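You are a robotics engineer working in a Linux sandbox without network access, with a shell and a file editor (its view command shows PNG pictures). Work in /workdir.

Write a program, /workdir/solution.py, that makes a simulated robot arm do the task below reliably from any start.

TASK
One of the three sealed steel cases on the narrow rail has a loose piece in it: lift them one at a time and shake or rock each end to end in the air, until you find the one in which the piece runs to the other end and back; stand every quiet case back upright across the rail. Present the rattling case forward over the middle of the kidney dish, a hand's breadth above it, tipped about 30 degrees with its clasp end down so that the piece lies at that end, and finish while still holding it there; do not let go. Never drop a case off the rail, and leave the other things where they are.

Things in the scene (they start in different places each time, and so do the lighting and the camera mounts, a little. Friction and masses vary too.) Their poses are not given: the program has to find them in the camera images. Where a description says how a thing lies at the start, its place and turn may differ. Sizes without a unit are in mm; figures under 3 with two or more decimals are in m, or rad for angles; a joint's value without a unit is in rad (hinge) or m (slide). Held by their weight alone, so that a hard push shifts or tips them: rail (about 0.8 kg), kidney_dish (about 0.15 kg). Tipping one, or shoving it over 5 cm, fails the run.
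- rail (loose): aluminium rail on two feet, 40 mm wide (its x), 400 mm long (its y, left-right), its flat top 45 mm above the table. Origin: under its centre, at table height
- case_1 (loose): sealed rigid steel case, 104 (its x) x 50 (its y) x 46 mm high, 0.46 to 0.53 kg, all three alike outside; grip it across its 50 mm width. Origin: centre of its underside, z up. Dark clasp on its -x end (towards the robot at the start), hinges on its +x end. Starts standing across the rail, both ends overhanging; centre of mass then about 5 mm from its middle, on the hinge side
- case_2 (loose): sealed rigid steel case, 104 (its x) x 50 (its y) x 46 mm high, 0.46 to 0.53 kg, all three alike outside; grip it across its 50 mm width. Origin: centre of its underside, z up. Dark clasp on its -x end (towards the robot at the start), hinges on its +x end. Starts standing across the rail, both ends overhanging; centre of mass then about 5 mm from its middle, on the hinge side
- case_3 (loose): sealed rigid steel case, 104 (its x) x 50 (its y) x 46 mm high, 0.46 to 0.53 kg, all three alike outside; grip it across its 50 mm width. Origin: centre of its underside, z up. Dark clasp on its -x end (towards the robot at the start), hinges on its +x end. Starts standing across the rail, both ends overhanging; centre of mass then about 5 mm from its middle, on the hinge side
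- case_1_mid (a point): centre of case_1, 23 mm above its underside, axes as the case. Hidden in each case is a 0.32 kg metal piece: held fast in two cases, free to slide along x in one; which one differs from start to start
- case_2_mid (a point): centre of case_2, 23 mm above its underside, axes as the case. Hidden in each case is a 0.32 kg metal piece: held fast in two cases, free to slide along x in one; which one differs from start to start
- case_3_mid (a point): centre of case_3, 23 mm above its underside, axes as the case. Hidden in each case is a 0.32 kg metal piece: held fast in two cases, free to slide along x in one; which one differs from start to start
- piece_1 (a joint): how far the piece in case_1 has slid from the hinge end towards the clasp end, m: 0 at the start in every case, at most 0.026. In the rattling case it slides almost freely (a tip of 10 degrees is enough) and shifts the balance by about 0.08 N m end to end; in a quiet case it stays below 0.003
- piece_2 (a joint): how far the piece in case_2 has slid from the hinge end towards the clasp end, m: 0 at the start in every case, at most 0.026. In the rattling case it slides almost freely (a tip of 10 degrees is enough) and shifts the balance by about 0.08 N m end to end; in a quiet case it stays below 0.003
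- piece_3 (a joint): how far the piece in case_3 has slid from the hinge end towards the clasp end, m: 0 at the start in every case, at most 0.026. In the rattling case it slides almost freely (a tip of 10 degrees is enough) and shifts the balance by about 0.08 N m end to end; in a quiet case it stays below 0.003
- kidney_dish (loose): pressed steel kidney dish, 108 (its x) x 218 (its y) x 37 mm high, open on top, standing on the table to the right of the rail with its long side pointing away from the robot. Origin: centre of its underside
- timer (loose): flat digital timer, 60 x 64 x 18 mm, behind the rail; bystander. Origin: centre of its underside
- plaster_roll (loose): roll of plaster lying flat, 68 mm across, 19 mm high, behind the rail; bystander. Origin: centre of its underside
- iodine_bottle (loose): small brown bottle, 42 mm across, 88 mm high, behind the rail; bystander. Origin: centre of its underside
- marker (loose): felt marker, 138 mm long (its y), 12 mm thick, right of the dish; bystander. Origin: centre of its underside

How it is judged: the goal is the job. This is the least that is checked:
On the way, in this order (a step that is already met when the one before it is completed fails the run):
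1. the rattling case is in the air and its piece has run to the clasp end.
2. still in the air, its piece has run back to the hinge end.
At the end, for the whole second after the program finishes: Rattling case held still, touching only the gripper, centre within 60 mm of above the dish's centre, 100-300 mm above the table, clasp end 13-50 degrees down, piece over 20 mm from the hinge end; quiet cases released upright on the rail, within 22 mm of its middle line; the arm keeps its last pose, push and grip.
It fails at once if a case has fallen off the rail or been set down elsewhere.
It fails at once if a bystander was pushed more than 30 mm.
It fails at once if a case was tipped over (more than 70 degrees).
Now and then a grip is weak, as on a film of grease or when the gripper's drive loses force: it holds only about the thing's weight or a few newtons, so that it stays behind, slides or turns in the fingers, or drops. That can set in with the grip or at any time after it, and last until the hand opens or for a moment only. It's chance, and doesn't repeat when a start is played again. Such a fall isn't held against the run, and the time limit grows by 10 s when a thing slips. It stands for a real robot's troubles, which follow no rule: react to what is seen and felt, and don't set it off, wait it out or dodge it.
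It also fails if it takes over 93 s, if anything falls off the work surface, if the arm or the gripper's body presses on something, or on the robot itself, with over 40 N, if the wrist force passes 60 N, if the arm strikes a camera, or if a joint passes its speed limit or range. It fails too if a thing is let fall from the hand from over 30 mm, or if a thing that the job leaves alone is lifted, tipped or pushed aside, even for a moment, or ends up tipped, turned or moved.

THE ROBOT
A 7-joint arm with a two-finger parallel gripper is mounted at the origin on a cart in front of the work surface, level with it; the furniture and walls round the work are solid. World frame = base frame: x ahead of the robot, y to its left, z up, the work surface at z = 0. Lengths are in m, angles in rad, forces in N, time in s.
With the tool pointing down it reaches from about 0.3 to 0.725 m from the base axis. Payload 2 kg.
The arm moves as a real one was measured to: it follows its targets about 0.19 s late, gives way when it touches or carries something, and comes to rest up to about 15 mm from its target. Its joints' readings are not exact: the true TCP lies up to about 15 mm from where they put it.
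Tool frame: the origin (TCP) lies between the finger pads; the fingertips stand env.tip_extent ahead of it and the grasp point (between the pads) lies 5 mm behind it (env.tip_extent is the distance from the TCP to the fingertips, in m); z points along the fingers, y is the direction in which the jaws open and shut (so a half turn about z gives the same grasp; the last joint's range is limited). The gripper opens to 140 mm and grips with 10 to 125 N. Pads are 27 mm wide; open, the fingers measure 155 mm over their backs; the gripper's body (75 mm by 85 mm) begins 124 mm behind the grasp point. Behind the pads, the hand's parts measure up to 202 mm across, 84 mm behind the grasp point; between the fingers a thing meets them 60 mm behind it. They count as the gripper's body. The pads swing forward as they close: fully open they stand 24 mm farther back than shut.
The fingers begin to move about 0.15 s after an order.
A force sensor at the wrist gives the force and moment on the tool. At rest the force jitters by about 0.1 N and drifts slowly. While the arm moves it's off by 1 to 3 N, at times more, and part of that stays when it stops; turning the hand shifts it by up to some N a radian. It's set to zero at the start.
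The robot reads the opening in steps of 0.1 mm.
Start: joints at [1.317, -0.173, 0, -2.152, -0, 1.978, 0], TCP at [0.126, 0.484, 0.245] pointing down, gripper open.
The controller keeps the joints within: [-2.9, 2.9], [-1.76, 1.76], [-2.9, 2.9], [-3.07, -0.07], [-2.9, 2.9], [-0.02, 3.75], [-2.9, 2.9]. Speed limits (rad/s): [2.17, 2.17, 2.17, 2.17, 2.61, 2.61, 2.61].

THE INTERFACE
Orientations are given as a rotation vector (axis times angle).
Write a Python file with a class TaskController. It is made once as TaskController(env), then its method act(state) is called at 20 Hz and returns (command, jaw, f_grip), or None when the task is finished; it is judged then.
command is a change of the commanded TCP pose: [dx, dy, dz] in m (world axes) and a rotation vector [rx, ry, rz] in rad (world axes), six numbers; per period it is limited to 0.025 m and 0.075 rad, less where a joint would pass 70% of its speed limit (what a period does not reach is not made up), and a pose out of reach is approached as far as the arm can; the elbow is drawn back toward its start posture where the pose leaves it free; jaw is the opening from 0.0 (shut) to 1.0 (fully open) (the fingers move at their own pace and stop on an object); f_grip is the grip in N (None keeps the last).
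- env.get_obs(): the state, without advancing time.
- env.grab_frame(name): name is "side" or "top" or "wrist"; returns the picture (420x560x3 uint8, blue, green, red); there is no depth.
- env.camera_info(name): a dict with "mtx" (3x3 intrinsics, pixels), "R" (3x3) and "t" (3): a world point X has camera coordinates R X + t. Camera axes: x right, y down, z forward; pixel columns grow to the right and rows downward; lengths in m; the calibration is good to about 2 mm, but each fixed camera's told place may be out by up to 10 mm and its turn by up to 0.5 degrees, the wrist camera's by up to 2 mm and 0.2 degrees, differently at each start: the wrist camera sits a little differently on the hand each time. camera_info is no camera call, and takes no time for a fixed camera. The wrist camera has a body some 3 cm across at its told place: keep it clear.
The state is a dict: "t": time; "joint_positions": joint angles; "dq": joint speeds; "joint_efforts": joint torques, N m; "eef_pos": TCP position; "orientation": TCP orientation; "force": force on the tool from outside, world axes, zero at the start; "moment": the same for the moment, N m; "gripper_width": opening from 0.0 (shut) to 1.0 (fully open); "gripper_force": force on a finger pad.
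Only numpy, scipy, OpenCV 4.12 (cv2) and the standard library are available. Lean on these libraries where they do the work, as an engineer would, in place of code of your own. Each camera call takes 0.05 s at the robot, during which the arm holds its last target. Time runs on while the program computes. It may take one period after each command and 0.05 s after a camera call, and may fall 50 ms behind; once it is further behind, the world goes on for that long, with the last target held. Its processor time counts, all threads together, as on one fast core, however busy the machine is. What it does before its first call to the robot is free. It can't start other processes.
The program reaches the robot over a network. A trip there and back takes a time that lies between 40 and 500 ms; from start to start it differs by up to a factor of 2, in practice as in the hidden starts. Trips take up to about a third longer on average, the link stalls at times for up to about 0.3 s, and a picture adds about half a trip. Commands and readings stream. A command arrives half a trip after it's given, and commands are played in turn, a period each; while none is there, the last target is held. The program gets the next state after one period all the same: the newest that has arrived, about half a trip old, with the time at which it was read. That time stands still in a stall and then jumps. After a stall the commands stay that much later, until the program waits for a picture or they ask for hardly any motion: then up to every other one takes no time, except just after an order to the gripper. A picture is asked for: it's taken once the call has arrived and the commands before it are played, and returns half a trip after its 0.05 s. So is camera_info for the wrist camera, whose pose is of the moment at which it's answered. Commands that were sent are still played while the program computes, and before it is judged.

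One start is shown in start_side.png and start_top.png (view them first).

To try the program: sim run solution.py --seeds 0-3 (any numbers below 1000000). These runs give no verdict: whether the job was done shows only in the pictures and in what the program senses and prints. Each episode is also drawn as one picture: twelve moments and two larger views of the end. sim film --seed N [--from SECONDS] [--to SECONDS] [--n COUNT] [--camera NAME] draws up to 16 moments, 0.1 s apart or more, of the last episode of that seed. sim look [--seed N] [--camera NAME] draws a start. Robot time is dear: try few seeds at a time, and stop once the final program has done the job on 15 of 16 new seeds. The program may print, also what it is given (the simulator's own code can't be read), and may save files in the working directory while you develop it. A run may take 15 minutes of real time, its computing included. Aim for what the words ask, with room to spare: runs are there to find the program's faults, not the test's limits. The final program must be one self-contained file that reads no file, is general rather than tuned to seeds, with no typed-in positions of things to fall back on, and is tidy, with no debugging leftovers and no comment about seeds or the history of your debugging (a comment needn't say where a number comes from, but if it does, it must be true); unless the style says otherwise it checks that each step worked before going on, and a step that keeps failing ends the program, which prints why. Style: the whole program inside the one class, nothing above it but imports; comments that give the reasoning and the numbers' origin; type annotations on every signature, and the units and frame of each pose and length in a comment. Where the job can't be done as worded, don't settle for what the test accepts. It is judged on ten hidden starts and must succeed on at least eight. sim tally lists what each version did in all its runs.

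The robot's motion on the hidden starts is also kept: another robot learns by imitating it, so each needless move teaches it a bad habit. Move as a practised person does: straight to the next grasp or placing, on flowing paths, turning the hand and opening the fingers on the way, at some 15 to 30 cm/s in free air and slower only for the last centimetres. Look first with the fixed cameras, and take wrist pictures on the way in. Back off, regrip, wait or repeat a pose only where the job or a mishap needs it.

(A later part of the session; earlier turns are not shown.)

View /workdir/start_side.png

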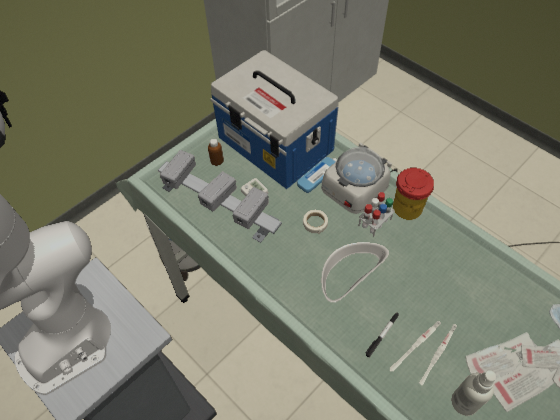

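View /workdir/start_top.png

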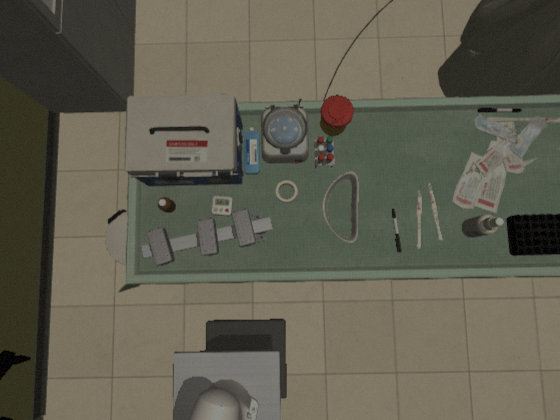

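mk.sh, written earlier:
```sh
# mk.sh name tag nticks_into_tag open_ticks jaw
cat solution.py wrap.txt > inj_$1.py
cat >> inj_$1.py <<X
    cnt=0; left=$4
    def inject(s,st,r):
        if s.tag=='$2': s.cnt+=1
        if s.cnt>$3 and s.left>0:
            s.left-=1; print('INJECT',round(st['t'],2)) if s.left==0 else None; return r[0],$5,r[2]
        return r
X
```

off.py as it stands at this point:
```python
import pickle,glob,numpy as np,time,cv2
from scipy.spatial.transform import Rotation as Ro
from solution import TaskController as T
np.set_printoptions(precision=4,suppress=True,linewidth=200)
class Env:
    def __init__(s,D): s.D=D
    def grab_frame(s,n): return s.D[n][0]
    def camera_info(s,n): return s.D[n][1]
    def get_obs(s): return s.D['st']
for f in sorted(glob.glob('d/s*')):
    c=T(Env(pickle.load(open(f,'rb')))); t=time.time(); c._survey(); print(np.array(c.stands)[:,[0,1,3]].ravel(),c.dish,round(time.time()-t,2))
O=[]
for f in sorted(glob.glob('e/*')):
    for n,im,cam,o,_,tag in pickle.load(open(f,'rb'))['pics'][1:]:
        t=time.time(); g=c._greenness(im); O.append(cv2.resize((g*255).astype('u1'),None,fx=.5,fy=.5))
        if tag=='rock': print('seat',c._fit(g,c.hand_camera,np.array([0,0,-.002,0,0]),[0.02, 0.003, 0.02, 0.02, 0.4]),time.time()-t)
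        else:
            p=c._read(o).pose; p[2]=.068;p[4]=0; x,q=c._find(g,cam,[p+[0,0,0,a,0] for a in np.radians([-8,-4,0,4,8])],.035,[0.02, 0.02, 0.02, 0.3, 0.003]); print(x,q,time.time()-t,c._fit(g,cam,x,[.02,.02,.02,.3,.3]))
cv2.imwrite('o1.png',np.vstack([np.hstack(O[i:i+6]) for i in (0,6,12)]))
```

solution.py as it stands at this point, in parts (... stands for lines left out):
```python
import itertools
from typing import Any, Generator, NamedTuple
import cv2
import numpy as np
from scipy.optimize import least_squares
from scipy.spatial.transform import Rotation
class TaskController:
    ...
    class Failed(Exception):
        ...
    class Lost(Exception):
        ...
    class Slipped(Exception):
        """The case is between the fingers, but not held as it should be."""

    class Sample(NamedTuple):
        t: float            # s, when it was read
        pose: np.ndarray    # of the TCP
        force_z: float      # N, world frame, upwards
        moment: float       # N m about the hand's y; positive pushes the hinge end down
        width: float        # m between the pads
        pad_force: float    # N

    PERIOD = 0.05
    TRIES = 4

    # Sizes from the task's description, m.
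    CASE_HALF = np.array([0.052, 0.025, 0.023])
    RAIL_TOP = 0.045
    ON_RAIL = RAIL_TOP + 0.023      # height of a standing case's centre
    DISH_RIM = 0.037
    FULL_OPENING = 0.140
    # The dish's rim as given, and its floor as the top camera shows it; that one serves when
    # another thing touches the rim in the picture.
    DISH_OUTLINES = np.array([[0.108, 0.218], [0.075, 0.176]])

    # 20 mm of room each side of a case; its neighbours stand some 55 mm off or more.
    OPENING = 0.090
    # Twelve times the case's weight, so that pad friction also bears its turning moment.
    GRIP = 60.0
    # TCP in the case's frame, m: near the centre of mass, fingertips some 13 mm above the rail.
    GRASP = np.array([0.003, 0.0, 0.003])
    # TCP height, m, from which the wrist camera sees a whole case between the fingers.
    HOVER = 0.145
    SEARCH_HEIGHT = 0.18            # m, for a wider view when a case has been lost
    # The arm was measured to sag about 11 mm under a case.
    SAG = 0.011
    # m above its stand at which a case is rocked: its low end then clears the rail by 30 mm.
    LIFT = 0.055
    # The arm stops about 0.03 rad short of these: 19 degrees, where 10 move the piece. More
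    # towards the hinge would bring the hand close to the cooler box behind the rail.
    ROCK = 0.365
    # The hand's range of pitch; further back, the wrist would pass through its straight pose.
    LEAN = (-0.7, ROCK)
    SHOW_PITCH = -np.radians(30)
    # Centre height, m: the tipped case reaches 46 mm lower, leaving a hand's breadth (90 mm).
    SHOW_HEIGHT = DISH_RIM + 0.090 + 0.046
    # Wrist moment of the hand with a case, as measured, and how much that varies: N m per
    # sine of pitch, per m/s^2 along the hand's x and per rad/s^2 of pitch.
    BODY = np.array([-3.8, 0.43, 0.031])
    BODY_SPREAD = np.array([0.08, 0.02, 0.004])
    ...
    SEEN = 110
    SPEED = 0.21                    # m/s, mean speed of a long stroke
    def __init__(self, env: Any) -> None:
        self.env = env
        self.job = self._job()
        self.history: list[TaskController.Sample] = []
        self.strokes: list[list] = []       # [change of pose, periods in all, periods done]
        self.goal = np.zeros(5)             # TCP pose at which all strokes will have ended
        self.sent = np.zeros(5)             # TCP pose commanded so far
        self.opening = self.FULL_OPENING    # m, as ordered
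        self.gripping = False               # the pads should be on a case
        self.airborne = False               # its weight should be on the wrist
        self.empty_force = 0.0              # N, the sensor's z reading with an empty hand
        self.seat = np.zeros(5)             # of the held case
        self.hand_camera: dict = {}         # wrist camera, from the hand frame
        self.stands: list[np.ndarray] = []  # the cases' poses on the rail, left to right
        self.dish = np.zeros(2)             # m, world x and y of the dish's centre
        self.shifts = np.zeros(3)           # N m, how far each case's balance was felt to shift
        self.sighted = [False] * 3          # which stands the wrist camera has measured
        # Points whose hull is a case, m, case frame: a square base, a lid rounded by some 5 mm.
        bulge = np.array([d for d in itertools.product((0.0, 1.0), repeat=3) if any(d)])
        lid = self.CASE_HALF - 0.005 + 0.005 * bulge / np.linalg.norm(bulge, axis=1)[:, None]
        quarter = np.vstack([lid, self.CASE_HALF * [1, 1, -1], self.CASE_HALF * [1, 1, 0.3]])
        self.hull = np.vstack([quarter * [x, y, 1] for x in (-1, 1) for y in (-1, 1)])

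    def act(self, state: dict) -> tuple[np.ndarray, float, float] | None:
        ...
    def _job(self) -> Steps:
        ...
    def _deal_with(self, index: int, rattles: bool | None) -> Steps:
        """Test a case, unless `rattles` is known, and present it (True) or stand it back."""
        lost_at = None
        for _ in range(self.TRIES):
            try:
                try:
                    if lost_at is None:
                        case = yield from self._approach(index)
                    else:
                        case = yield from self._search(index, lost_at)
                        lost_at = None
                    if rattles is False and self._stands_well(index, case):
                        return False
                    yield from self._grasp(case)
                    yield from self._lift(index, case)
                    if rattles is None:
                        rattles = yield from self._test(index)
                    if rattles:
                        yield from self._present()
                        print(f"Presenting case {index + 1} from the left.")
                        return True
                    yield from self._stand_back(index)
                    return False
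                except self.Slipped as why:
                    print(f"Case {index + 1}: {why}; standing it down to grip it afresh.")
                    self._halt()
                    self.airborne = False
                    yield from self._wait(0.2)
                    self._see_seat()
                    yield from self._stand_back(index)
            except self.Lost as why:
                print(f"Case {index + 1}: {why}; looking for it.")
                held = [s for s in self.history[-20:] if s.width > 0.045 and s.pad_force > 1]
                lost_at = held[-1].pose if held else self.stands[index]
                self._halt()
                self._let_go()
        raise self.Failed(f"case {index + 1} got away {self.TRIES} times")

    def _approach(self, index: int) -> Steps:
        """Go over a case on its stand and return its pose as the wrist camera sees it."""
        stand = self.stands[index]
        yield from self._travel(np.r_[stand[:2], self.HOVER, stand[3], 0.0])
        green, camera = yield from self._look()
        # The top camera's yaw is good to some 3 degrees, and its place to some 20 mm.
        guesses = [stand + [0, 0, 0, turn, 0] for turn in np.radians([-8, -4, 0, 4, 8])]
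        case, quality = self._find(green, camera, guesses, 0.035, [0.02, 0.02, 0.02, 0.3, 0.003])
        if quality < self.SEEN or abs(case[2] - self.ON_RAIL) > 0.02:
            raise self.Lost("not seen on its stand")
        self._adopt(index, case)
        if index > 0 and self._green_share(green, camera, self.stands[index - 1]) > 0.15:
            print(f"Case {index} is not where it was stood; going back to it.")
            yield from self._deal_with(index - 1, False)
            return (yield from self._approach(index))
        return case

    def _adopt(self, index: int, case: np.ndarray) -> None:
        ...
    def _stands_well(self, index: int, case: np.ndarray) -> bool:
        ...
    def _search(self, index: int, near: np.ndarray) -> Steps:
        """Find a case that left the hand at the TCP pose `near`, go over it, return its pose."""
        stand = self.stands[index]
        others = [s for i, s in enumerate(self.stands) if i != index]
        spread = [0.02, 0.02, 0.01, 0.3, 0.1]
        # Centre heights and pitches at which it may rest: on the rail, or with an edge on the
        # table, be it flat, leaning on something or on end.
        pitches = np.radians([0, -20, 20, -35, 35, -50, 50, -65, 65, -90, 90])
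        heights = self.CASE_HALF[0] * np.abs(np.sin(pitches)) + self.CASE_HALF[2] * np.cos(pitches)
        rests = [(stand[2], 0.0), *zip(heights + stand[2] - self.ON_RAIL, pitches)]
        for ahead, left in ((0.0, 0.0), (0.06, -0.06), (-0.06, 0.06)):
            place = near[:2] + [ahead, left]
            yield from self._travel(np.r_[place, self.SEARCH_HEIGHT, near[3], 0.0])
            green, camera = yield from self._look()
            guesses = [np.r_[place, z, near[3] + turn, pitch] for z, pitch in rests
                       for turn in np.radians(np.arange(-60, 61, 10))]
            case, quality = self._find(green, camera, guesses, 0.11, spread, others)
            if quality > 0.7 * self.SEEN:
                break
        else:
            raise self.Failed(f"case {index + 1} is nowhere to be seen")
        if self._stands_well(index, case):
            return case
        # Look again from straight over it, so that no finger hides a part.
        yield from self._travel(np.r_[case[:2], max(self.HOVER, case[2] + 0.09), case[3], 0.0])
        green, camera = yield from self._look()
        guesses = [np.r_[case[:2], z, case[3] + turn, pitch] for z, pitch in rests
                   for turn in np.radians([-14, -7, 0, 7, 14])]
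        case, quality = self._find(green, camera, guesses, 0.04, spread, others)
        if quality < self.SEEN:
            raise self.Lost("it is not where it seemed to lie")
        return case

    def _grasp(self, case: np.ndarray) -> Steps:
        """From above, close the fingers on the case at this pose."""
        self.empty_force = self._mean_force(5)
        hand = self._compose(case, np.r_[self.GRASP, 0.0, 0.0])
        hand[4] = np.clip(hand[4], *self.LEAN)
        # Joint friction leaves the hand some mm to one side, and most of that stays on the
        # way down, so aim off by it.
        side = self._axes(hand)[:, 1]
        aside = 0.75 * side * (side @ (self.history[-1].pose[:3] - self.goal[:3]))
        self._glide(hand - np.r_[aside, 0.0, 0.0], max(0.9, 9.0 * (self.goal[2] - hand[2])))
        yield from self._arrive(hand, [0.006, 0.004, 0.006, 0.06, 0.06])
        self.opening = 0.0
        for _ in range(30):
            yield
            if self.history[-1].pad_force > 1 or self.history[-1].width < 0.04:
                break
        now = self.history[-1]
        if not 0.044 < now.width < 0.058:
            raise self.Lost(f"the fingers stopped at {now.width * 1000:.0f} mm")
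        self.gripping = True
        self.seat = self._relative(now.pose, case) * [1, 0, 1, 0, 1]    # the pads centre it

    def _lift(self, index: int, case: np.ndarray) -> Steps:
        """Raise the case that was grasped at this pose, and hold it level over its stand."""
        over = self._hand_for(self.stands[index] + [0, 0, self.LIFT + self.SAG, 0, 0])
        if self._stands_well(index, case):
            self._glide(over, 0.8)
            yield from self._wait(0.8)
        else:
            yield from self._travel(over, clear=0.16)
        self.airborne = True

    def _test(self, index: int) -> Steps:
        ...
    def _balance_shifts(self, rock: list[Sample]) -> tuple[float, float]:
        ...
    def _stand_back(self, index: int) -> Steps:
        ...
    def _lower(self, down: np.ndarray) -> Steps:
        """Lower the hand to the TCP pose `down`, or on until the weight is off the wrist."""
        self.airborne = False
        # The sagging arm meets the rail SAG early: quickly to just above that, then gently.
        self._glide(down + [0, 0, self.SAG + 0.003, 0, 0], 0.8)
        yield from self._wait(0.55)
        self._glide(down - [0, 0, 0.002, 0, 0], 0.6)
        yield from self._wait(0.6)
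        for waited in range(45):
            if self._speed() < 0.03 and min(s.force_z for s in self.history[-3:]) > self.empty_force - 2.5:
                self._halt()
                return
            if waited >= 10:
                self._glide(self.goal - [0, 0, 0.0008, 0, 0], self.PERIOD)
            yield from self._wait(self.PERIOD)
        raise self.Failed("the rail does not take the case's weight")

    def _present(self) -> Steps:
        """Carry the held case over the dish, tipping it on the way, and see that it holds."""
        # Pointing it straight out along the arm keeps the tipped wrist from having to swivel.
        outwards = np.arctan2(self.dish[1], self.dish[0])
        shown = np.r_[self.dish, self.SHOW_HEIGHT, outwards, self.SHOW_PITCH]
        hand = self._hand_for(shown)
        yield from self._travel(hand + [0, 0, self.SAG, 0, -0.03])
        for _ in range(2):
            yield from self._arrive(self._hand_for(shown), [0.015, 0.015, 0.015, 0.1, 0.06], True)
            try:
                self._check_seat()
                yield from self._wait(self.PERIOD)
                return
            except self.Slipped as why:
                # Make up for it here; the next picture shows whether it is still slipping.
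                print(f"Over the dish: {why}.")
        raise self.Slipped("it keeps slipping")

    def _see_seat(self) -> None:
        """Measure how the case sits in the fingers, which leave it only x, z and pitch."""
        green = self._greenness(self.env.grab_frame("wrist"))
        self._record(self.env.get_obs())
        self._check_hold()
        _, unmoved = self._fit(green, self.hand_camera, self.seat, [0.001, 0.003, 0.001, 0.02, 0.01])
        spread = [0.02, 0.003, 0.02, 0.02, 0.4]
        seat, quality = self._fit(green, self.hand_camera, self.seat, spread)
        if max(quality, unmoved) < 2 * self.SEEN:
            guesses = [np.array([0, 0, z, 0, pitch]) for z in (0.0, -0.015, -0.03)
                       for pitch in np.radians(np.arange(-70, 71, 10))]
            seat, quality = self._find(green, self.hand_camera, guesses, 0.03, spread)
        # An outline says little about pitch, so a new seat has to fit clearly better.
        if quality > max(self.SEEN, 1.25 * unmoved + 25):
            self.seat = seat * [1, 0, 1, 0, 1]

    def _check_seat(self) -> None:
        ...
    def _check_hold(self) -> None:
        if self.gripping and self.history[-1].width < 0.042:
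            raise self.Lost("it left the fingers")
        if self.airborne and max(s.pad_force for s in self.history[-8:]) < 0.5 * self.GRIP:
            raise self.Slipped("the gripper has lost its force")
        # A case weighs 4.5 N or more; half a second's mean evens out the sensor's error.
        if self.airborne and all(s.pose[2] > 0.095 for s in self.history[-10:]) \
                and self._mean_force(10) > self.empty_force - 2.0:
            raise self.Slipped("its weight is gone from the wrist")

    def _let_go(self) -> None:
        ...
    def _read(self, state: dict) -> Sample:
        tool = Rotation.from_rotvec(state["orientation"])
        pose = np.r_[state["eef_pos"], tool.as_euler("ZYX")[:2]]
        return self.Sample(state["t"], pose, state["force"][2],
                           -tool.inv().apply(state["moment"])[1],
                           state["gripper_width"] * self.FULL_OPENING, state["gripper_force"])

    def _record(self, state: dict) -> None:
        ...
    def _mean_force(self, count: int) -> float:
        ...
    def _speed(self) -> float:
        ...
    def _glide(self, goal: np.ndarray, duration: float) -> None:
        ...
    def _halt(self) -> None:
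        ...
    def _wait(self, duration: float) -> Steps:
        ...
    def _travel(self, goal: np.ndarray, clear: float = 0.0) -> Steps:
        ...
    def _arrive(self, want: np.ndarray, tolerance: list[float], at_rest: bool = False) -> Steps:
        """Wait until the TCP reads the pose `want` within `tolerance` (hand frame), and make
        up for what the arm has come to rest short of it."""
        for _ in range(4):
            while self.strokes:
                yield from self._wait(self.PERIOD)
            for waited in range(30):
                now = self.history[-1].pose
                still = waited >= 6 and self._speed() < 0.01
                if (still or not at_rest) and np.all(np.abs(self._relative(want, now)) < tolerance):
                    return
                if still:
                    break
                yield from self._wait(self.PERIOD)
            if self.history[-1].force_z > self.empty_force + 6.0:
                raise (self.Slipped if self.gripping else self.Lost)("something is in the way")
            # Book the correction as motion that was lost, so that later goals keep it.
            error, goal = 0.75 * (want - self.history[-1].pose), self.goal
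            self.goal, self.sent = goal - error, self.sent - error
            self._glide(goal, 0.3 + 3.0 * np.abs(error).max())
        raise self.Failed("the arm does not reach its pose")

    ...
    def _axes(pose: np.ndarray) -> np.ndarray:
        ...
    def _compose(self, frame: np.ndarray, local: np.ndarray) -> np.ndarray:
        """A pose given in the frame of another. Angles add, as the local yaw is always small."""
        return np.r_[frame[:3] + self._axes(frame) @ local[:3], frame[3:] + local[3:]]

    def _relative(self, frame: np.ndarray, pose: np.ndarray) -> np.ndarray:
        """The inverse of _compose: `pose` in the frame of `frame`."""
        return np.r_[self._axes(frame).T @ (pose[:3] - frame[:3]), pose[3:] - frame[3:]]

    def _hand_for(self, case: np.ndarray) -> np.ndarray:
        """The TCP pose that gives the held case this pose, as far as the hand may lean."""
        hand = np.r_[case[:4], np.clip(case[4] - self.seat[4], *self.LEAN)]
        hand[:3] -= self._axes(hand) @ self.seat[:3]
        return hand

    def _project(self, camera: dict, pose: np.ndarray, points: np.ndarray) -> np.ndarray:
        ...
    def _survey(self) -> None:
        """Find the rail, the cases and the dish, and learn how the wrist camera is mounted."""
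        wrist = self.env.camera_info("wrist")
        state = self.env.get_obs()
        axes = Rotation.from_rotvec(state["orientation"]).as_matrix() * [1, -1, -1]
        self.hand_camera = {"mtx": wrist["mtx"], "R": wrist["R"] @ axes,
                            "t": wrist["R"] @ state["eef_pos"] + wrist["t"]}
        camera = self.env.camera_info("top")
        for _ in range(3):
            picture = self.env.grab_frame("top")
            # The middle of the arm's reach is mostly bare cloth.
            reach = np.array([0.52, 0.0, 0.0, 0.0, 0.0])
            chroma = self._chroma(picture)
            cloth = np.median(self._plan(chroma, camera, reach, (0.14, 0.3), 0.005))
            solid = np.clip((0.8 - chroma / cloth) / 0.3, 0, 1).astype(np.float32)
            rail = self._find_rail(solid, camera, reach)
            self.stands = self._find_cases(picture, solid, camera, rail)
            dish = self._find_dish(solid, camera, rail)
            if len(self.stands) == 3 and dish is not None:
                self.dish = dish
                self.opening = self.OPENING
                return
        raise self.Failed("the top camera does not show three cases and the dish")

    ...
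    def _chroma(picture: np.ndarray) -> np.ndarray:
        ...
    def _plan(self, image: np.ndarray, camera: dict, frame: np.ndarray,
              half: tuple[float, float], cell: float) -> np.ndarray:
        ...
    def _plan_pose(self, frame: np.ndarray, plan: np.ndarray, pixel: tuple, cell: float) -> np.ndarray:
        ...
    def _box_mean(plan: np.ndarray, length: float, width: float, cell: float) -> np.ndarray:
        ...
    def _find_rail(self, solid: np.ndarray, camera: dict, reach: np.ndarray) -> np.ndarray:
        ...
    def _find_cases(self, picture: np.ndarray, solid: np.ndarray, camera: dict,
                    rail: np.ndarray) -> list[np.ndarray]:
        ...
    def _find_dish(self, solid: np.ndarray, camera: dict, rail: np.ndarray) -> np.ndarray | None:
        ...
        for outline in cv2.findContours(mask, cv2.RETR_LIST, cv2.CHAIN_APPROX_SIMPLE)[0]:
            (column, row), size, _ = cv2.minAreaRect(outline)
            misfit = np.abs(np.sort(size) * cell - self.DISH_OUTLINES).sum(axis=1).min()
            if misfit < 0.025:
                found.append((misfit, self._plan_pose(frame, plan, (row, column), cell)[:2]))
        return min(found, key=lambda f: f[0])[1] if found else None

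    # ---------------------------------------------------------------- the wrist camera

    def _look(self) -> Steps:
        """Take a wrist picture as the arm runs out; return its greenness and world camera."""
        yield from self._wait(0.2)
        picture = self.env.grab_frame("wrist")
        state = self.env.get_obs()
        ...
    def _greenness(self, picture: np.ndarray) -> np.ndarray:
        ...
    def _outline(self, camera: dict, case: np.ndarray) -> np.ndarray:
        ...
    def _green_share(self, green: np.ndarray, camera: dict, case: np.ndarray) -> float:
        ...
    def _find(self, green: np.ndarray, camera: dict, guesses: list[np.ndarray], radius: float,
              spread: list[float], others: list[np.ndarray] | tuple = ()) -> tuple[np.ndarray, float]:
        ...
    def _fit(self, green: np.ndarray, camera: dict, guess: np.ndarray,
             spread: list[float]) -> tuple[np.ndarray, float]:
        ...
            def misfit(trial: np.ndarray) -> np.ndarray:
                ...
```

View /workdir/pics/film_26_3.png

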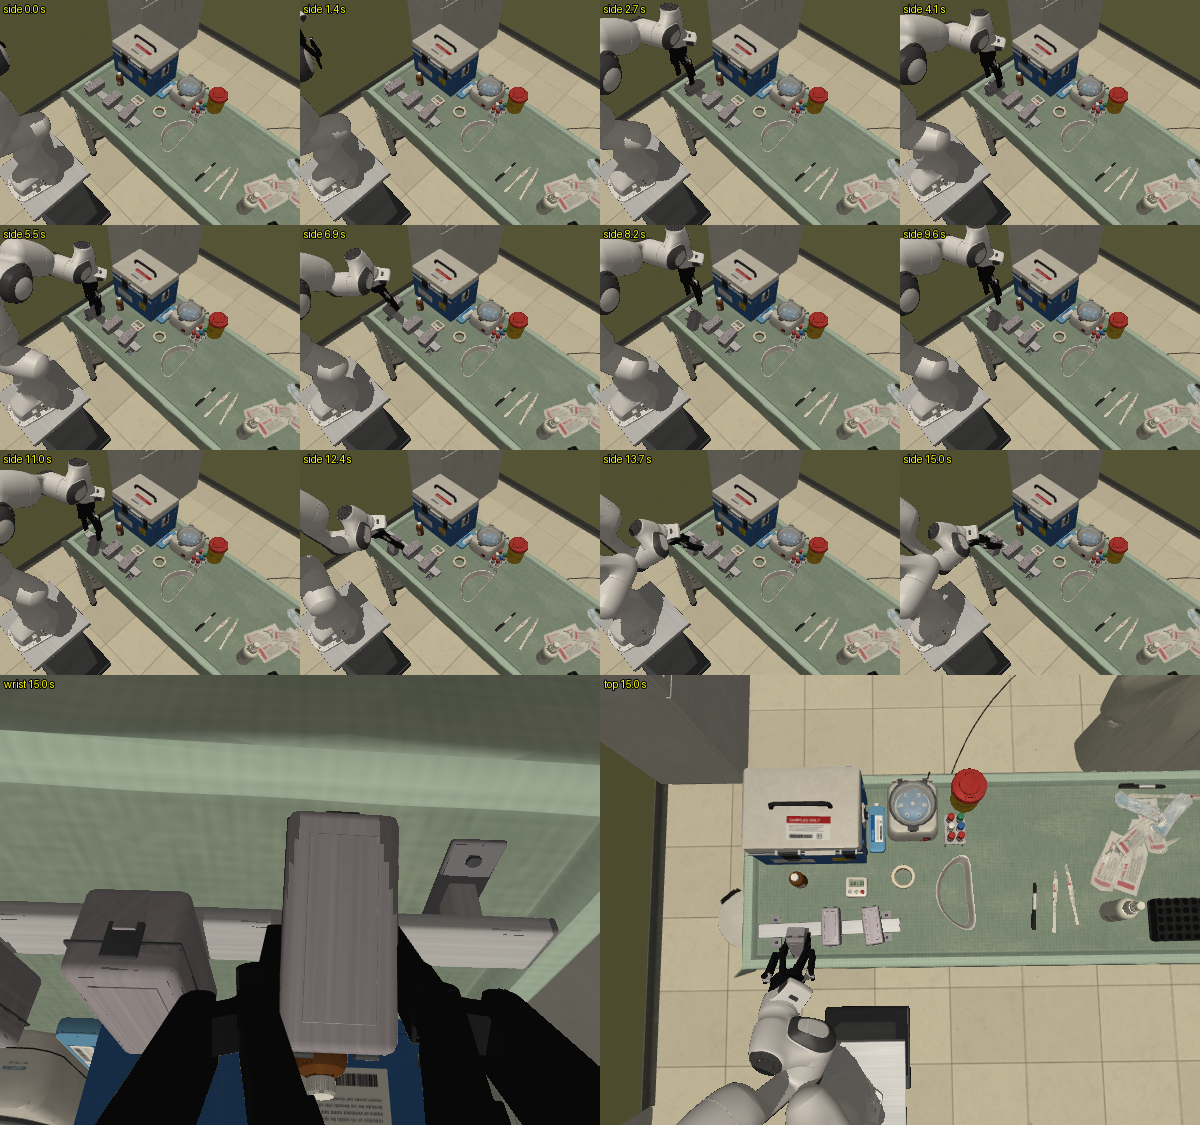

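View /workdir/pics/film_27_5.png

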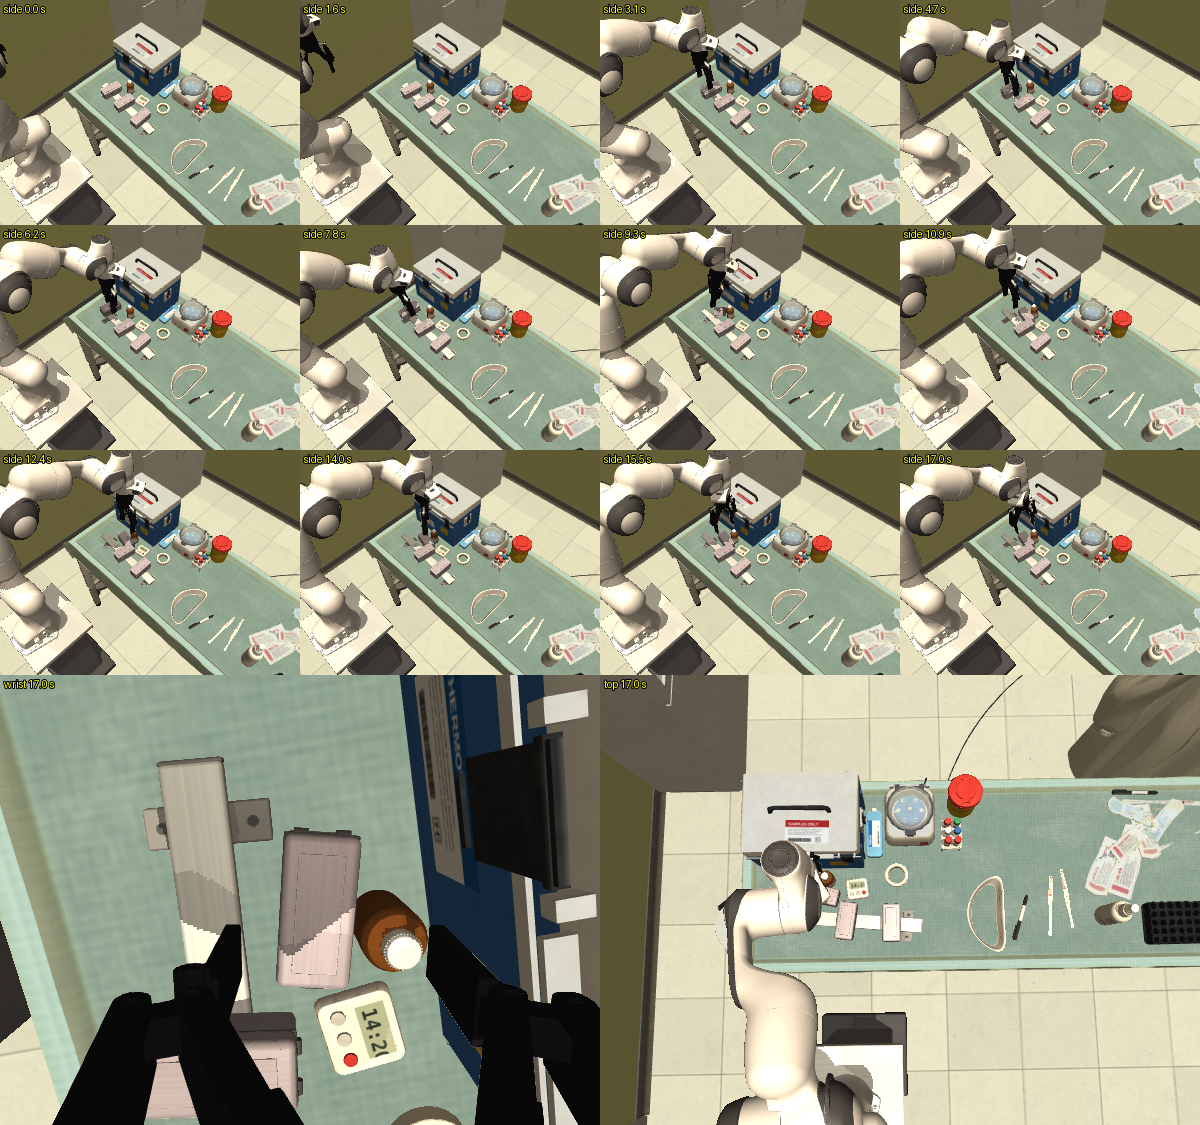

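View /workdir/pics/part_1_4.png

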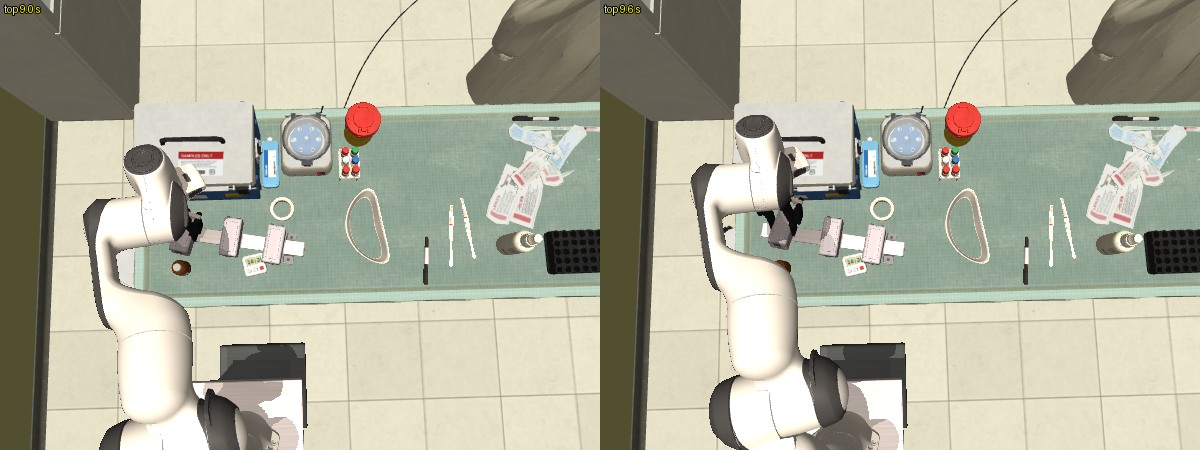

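```bash
cd /workdir; python3 - <<'E'
s=open('solution.py').read()
def rep(a,b):
    global s
    assert s.count(a)==1,(a,s.count(a)); s=s.replace(a,b)
def between(a,b,new):
    global s
    i=s.index(a); j=s.index(b,i); s=s[:i]+new+s[j:]
between("        lost_at = None\n        for _ in range(self.TRIES)","    def _approach(",'''        lost_at = None
        for _ in range(self.TRIES):
            try:
                if self.gripping:
                    yield from self._wait(0.2)
                    self._see_seat()
                    yield from self._stand_back(index)
                if lost_at is None:
                    case = yield from self._approach(index)
                else:
                    case = yield from self._search(index, lost_at)
                    lost_at = None
                if rattles is False and self._stands_well(index, case):
                    return False
                yield from self._grasp(case)
                yield from self._lift(index, case)
                if rattles is None:
                    rattles = yield from self._test(index)
                if rattles:
                    yield from self._present()
                    print(f"Presenting case {index + 1} from the left.")
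                else:
                    yield from self._stand_back(index)
                return rattles
            except self.Slipped as why:
                print(f"Case {index + 1}: {why}; standing it on the rail to grip it afresh.")
                self._halt()
                self.airborne = False
            except self.Lost as why:
                print(f"Case {index + 1}: {why}; looking for it.")
                held = [s for s in self.history[-20:] if s.width > 0.045 and s.pad_force > 1]
                if held:
                    lost_at = held[-1].pose
                elif lost_at is None:
                    lost_at = self.goal
                self._halt()
                self._let_go()
        raise self.Failed(f"case {index + 1} got away {self.TRIES} times")

''')
rep("    TRIES = 4","    TRIES = 5")
rep("clears the rail by 30 mm.\n    LIFT = 0.055","stays some 40 mm above the rail.\n    LIFT = 0.060")
rep("# m above its stand at which a case is rocked: its low end then stays","# m above its stand at which a case is rocked: its low end stays")
rep("""    # The hand's range of pitch; further back, the wrist would pass through its straight pose.
    LEAN = (-0.7, ROCK)
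""","")
rep("np.clip(case[4] - self.seat[4], *self.LEAN)","self._lean(case[:2], case[4] - self.seat[4])")
rep("""        hand = self._compose(case, np.r_[self.GRASP, 0.0, 0.0])
        hand[4] = np.clip(hand[4], *self.LEAN)
""","""        hand = self._grasp_pose(case)
""")
rep('''    def _hand_for(''','''    def _lean(self, place: np.ndarray, pitch: float) -> float:
        """The nearest hand pitch to `pitch` that the arm allows at this world x and y (m).

        Leaning back brings the wrist, 0.34 m up the hand, towards the base; it must stay 0.3 m
        out, or the arm folds onto itself, and past 0.7 rad the wrist would be straight.
        """
        room = np.clip((np.linalg.norm(place) - 0.3) / 0.34, 0.0, np.sin(0.7))
        return float(np.clip(pitch, -np.arcsin(room), self.ROCK))

    def _grasp_pose(self, case: np.ndarray) -> np.ndarray:
        """The TCP pose for a case at this pose: as square to it as arm and cooler box allow."""
        hand = self._compose(case, np.r_[self.GRASP, 0.0, 0.0])
        for back in np.arange(0.0, 0.8, 0.1):
            hand[4] = self._lean(hand[:2], min(case[4], self.ROCK) - back)
            parts = self.HAND_CORNERS @ self._axes(hand).T + hand[:3]
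            if parts[:, 0].max() < self.cooler[0] - 0.015 or parts[:, 1].max() < self.cooler[1] - 0.02:
                return hand
        raise self.Failed("the case lies too close to the cooler box for the hand")

    def _hand_for(''')
rep("""    # The dish's rim as given""","""    # Corners of the finger links and of the gripper's body, hand frame.
    HAND_CORNERS = np.array([[sx * x, sy * y, z] for x, y, z in ((0.02, 0.1, 0.089), (0.04, 0.043, 0.129))
                             for sx in (-1, 1) for sy in (-1, 1)])
    # The dish's rim as given""")
rep("""        self.shifts = np""","""        self.cooler = np.full(2, np.inf)    # m, world x and y of the cooler's near right corner
        self.shifts = np""")
rep("""                self.dish = dish
""","""                self.dish = dish
                self.cooler = self._find_cooler(picture, camera, reach)
""")
rep('''    # ---------------------------------------------------------------- the wrist''','''    def _find_cooler(self, picture: np.ndarray, camera: dict, reach: np.ndarray) -> np.ndarray:
        """World x and y, m, of the near right corner of the cooler box's dark blue front."""
        cell = 0.004
        plan = self._plan(picture, camera, reach, (0.2, 0.4), cell)
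        blue = cv2.inRange(cv2.cvtColor(plan, cv2.COLOR_BGR2HSV), (95, 130, 15), (130, 255, 255))
        _, _, boxes, _ = cv2.connectedComponentsWithStats(cv2.morphologyEx(blue, cv2.MORPH_OPEN, np.ones((2, 5))))
        if len(boxes) < 2:
            return np.full(2, np.inf)
        column, row = boxes[1 + boxes[1:, cv2.CC_STAT_WIDTH].argmax(), :2]
        return self._plan_pose(reach, plan, (row, column), cell)[:2]

    # ---------------------------------------------------------------- the wrist''')
rep("for ahead, left in ((0.0, 0.0), (0.06, -0.06), (-0.06, 0.06)):\n            place = near[:2] + [ahead, left]","# The fingers hide part of each view, so there are two more to the sides.\n        for left in (0.0, -0.08, 0.08):\n            place = near[:2] + [0.0, left]")
rep("""        # Look again from straight over it, so that no finger hides a part.
""","""        if abs(case[3] - stand[3]) > np.radians(75):
            raise self.Failed(f"case {index + 1} lies sideways, with no telling its clasp end")
        # Look again from straight over it, so that no finger hides a part.
        hand = self._grasp_pose(case)
""")
rep("self._travel(np.r_[case[:2], max(self.HOVER, case[2] + 0.09), case[3], 0.0])","self._travel(np.r_[hand[:2], max(self.HOVER, hand[2] + 0.09), hand[3], min(0.0, hand[4])])")
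rep("""            yield from self._travel(over, clear=0.16)
        self.airborne = True
""","""            yield from self._travel(over, clear=self.SHOW_HEIGHT)
        self.airborne = True
        if abs(self.seat[4]) > 0.15:
            raise self.Slipped("it could only be picked up askew")
""")
rep("""            if self.history[-1].force_z > self.empty_force + 6.0:
                raise (self.Slipped if self.gripping else self.Lost)("something is in the way")
""","")
rep("""        if self.airborne and max(s.pad""","""        # Nothing in the job takes more than a case's weight, bar the jolt of a single reading.
        if self.pushing < 3 <= (pushing := sum(s.push > 15.0 for s in self.history[-3:])):
            pass
        if self.airborne and max(s.pad""".replace("""        if self.pushing < 3 <= (pushing := sum(s.push > 15.0 for s in self.history[-3:])):
            pass
""","""        newest = self.history[-1]
        if min(s.push for s in self.history[-3:]) > 15.0 and newest.t > self.bumped_at + 1.5:
            self.bumped_at = newest.t
            raise (self.Slipped if self.gripping else self.Lost)("something is in the way")
"""))
rep("""        moment: float ""","""        push: float         # N, size of the whole force
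        moment: float """)
rep("""state["force"][2],
""","""state["force"][2], np.linalg.norm(state["force"]),
""")
rep("""        self.seat = np.zeros(5) ""","""        self.bumped_at = 0.0                # s; the hand is given time to come free after it
        self.seat = np.zeros(5) """)
rep("""self.SAG + 0.003, 0, 0], 0.8)
        yield from self._wait(0.55)
        self._glide(down - [0, 0, 0.002, 0, 0], 0.6)
        yield from self._wait(0.6)""","""self.SAG + 0.006, 0, 0], 0.8)
        yield from self._wait(0.55)
        self._glide(down - [0, 0, 0.002, 0, 0], 0.75)
        yield from self._wait(0.75)""")
between("        hand = self._hand_for(shown)\n","    def _see_seat(",'''        for _ in range(2):
            hand = self._hand_for(shown)
            if abs(hand[4] + self.seat[4] - self.SHOW_PITCH) > 0.05:
                break
            yield from self._travel(hand + [0, 0, self.SAG, 0, -0.035])
            yield from self._arrive(hand, [0.02, 0.02, 0.02, 0.1, 0.07], at_rest=True)
            try:
                self._check_seat()
                return
            except self.Slipped as why:
                # Make up for it here; the next picture shows whether it is still slipping.
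                print(f"Over the dish: {why}.")
        raise self.Slipped("it cannot be presented in this grip")

''')
open('solution.py','w').write(s)
o=open('off.py').read().replace("c.dish,round","c.dish,c.cooler,round"); open('off.py','w').write(o)
E
python3 off.py | head -10
sh mk.sh a _test 24 3 0.4;  sh mk.sh b _lift 1 22 0.368; sh mk.sh c _present 38 3 0.4; sim run inj_a.py --seeds 3; sim run inj_b.py --seeds 5; sim run inj_c.py --seeds 4
```

```text
[ 0.5194  0.1967 -0.1396  0.4958  0.0746 -0.2793  0.4682 -0.0699 -0.3142] [ 0.5572 -0.2731] [0.68  0.052] 0.12
[ 0.4448  0.1875  0.1484  0.4654  0.0529  0.1833  0.4826 -0.0515  0.1484] [ 0.5609 -0.341 ] [0.664 0.064] 0.11
[ 0.4642  0.1639 -0.0524  0.4682  0.0333  0.0524  0.4691 -0.0809  0.192 ] [ 0.5618 -0.3124] [0.672 0.044] 0.12
[ 0.4895  0.1293 -0.2618  0.4666  0.005  -0.2618  0.4468 -0.1183 -0.1222] [ 0.5194 -0.3227] [0.68  0.056] 0.11
[ 0.5065  0.1007 -0.2182  0.4964 -0.0078 -0.1833  0.4875 -0.1347  0.0262] [ 0.512  -0.4024] [0.672 0.052] 0.1
[ 0.555   0.1423 -0.2531  0.5369  0.0253 -0.1833  0.5095 -0.0896 -0.2182] [ 0.5543 -0.3429] [0.664 0.052] 0.1
[ 0.5203  0.148  -0.0611  0.5109  0.0121  0.0436  0.5014 -0.0924  0.0436] [ 0.5641 -0.3285] [inf inf] 0.1
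[ 0.4887  0.1157 -0.0349  0.4838 -0.0184 -0.1396  0.4667 -0.1432 -0.1047] [ 0.5392 -0.4225] [0.672 0.052] 0.1
[ 0.4808  0.1179  0.0611  0.4884 -0.0059  0.0611  0.5049 -0.135   0.096 ] [ 0.5412 -0.4444] [0.672 0.048] 0.1
[ 0.5124  0.1547  0.2007  0.5213  0.0195 -0.0087  0.5366 -0.095   0.1658] [ 0.5435 -0.3379] [0.684 0.056] 0.1
seed 3: ran (43.92 s, 1.73 s of it while the program computed)
  peaks (forces smoothed over 0.04 s; joint_speed as a share of its limit): {'wrist_N': 17.23, 'joint_speed': 0.72}
  printed:
      3.4 find [ 0.4704  0.1685  0.0686 -0.0552 -0.0002] 255.0
    INJECT 7.08
    Case 1: it left the fingers; looking for it.
      7.5 letgo [ 0.4696  0.1638  0.1346 -0.0624 -0.2782] 0.4
      8.9 find [ 0.4353  0.135   0.0607  0.0358 -1.1349] 270.0
      10.6 find [0.4352 0.1404 0.0582 0.0262 1.9649] 357.5
    Case 1: it could only be picked up askew; standing it on the rail to grip it afresh.
      16.4 find [ 0.0221  0.0015 -0.033  -0.0031  0.4711] 97.5
      16.4 seat [-0.0032  0.     -0.0023  0.      1.6261] 190.0 [-0.0009  0.0015 -0.0204 -0.0003  1.6282] 187.5
      18.1 letgo [ 0.4778  0.1746  0.0798 -0.0316  0.9961] 0.3
      20.3 find [ 0.4881  0.1665  0.0579  0.0608 -0.    ] 10.0
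    Case 1: not seen on its stand; looking for it.
      20.3 letgo [ 0.4734  0.1685  0.1274 -0.0571  1.5618] 0.3
      21.8 find [ 0.5369  0.1645  0.0513 -0.0382 -1.605 ] 272.5
      23.9 find [ 0.537   0.1718  0.0504 -0.0265  1.5552] 312.5
    Case 1: it could only be picked up askew; standing it on the rail to grip it afresh.
      32.0 find [-0.0008  0.0016 -0.0011  0.0349  1.0925] 205.0
      32.0 seat [-0.0032  0.     -0.0018  0.      1.2195] 195.0 [-0.0025  0.0015 -0.0024  0.0342  1.136 ] 200.0
      33.4 letgo [ 0.4695  0.173   0.0778 -0.0402  0.5987] 1.6
      35.6 find [0.4892 0.1544 0.0572 0.0249 0.    ] 205.0
      42.4 find [ 0.0157 -0.0009  0.0041  0.0141  0.5935] 167.5
      42.4 seat [ 0.0157 -0.      0.0041  0.      0.5935] -117.5 [-0.0044 -0.0019  0.0076 -0.0025  0.0704] -42.5
    Case 1: it slid 24 mm and turned 32 degrees in the fingers; standing it on the rail to grip it afresh.
    Giving up: case 1 got away 5 times
    id 151305 end [ 0.4811  0.1618  0.1179 -0.0506  0.285 ] dish [ 0.5679 -0.3078] seat [ 0.0157 -0.      0.0041  0.      0.5935]
seed 3 drawn, picture: /workdir/pics/film_28_3.png
1 run
seed 5: ran (19.94 s, 0.6 s of it while the program computed)
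  peaks (forces smoothed over 0.04 s; joint_speed as a share of its limit): {'wrist_N': 7.14, 'joint_speed': 0.5}
  printed:
      3.6 find [ 0.5138  0.0968  0.0665 -0.2004 -0.0002] 212.5
    Case 1: the gripper has lost its force; standing it on the rail to grip it afresh.
      6.3 find [-0.0091 -0.0022 -0.0494 -0.0151  0.5782] 187.5
      6.3 seat [-0.0091 -0.     -0.0494 -0.      0.5782] -112.5 [ 0.0003 -0.0006 -0.0161  0.0003 -0.0981] -137.5
    INJECT 6.57
    Case 1: it left the fingers; looking for it.
      6.9 letgo [ 0.5134  0.1015  0.0898 -0.2136  0.5752] -1.8
      8.2 find [ 0.516   0.0977  0.078  -0.2228  0.4156] 215.0
      9.7 find [ 0.5142  0.0984  0.0689 -0.2141 -0.0327] 207.5
      14.6 seat [-0.0018 -0.     -0.0014 -0.     -0.0183] 275.0 [-0.0029  0.002  -0.0025  0.0015  0.0241] 302.5
    Case 1: balance shifted +0.060 N m forth, +0.057 back.
      18.6 seat [-0.0018 -0.     -0.0014 -0.     -0.0183] 290.0 [-0.0029  0.0021 -0.0025 -0.0011  0.005 ] 287.5
    Presenting case 1 from the left.
    id 145573 end [ 0.5113 -0.3987  0.1708 -0.6639 -0.5008] dish [ 0.5193 -0.4063] seat [-0.0018 -0.     -0.0014 -0.     -0.0183]
seed 5 drawn, picture: /workdir/pics/film_29_5.png
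1 run
seed 4: ran (26.77 s, 0.53 s of it while the program computed)
  peaks (forces smoothed over 0.04 s; joint_speed as a share of its limit): {'wrist_N': 7.4, 'joint_speed': 0.56}
  printed:
      3.9 find [ 0.5689  0.1364  0.07   -0.2528 -0.    ] 212.5
      9.4 seat [-0.0009  0.     -0.0026  0.     -0.0045] 255.0 [-0.0017  0.0016 -0.005   0.004  -0.016 ] 252.5
    Case 1: balance shifted +0.060 N m forth, +0.063 back.
    INJECT 12.03
    Case 1: it left the fingers; looking for it.
      12.4 letgo [ 0.5591 -0.3249  0.1826 -0.5428 -0.5235] -0.5
      14.0 find [ 0.5228 -0.2792  0.034  -1.0156 -0.2877] 277.5
      15.7 find [ 0.5247 -0.2729  0.0339 -1.0108 -0.2408] 235.0
      23.9 seat [-0.0038  0.     -0.0088  0.      0.2173] 160.0 [-0.0038  0.0019 -0.0088  0.0113  0.2173] 272.5
    Over the dish: it slid 4 mm and turned 13 degrees in the fingers.
      25.4 seat [-0.0038  0.     -0.0088  0.      0.2173] 235.0 [-0.0054  0.0015 -0.0107  0.0031  0.0824] 270.0
    Presenting case 1 from the left.
    id 142867 end [ 0.5614 -0.3443  0.1789 -0.551  -0.7041] dish [ 0.5638 -0.3459] seat [-0.0038  0.     -0.0088  0.      0.2173]
seed 4 drawn, picture: /workdir/pics/film_30_4.png
1 run
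```

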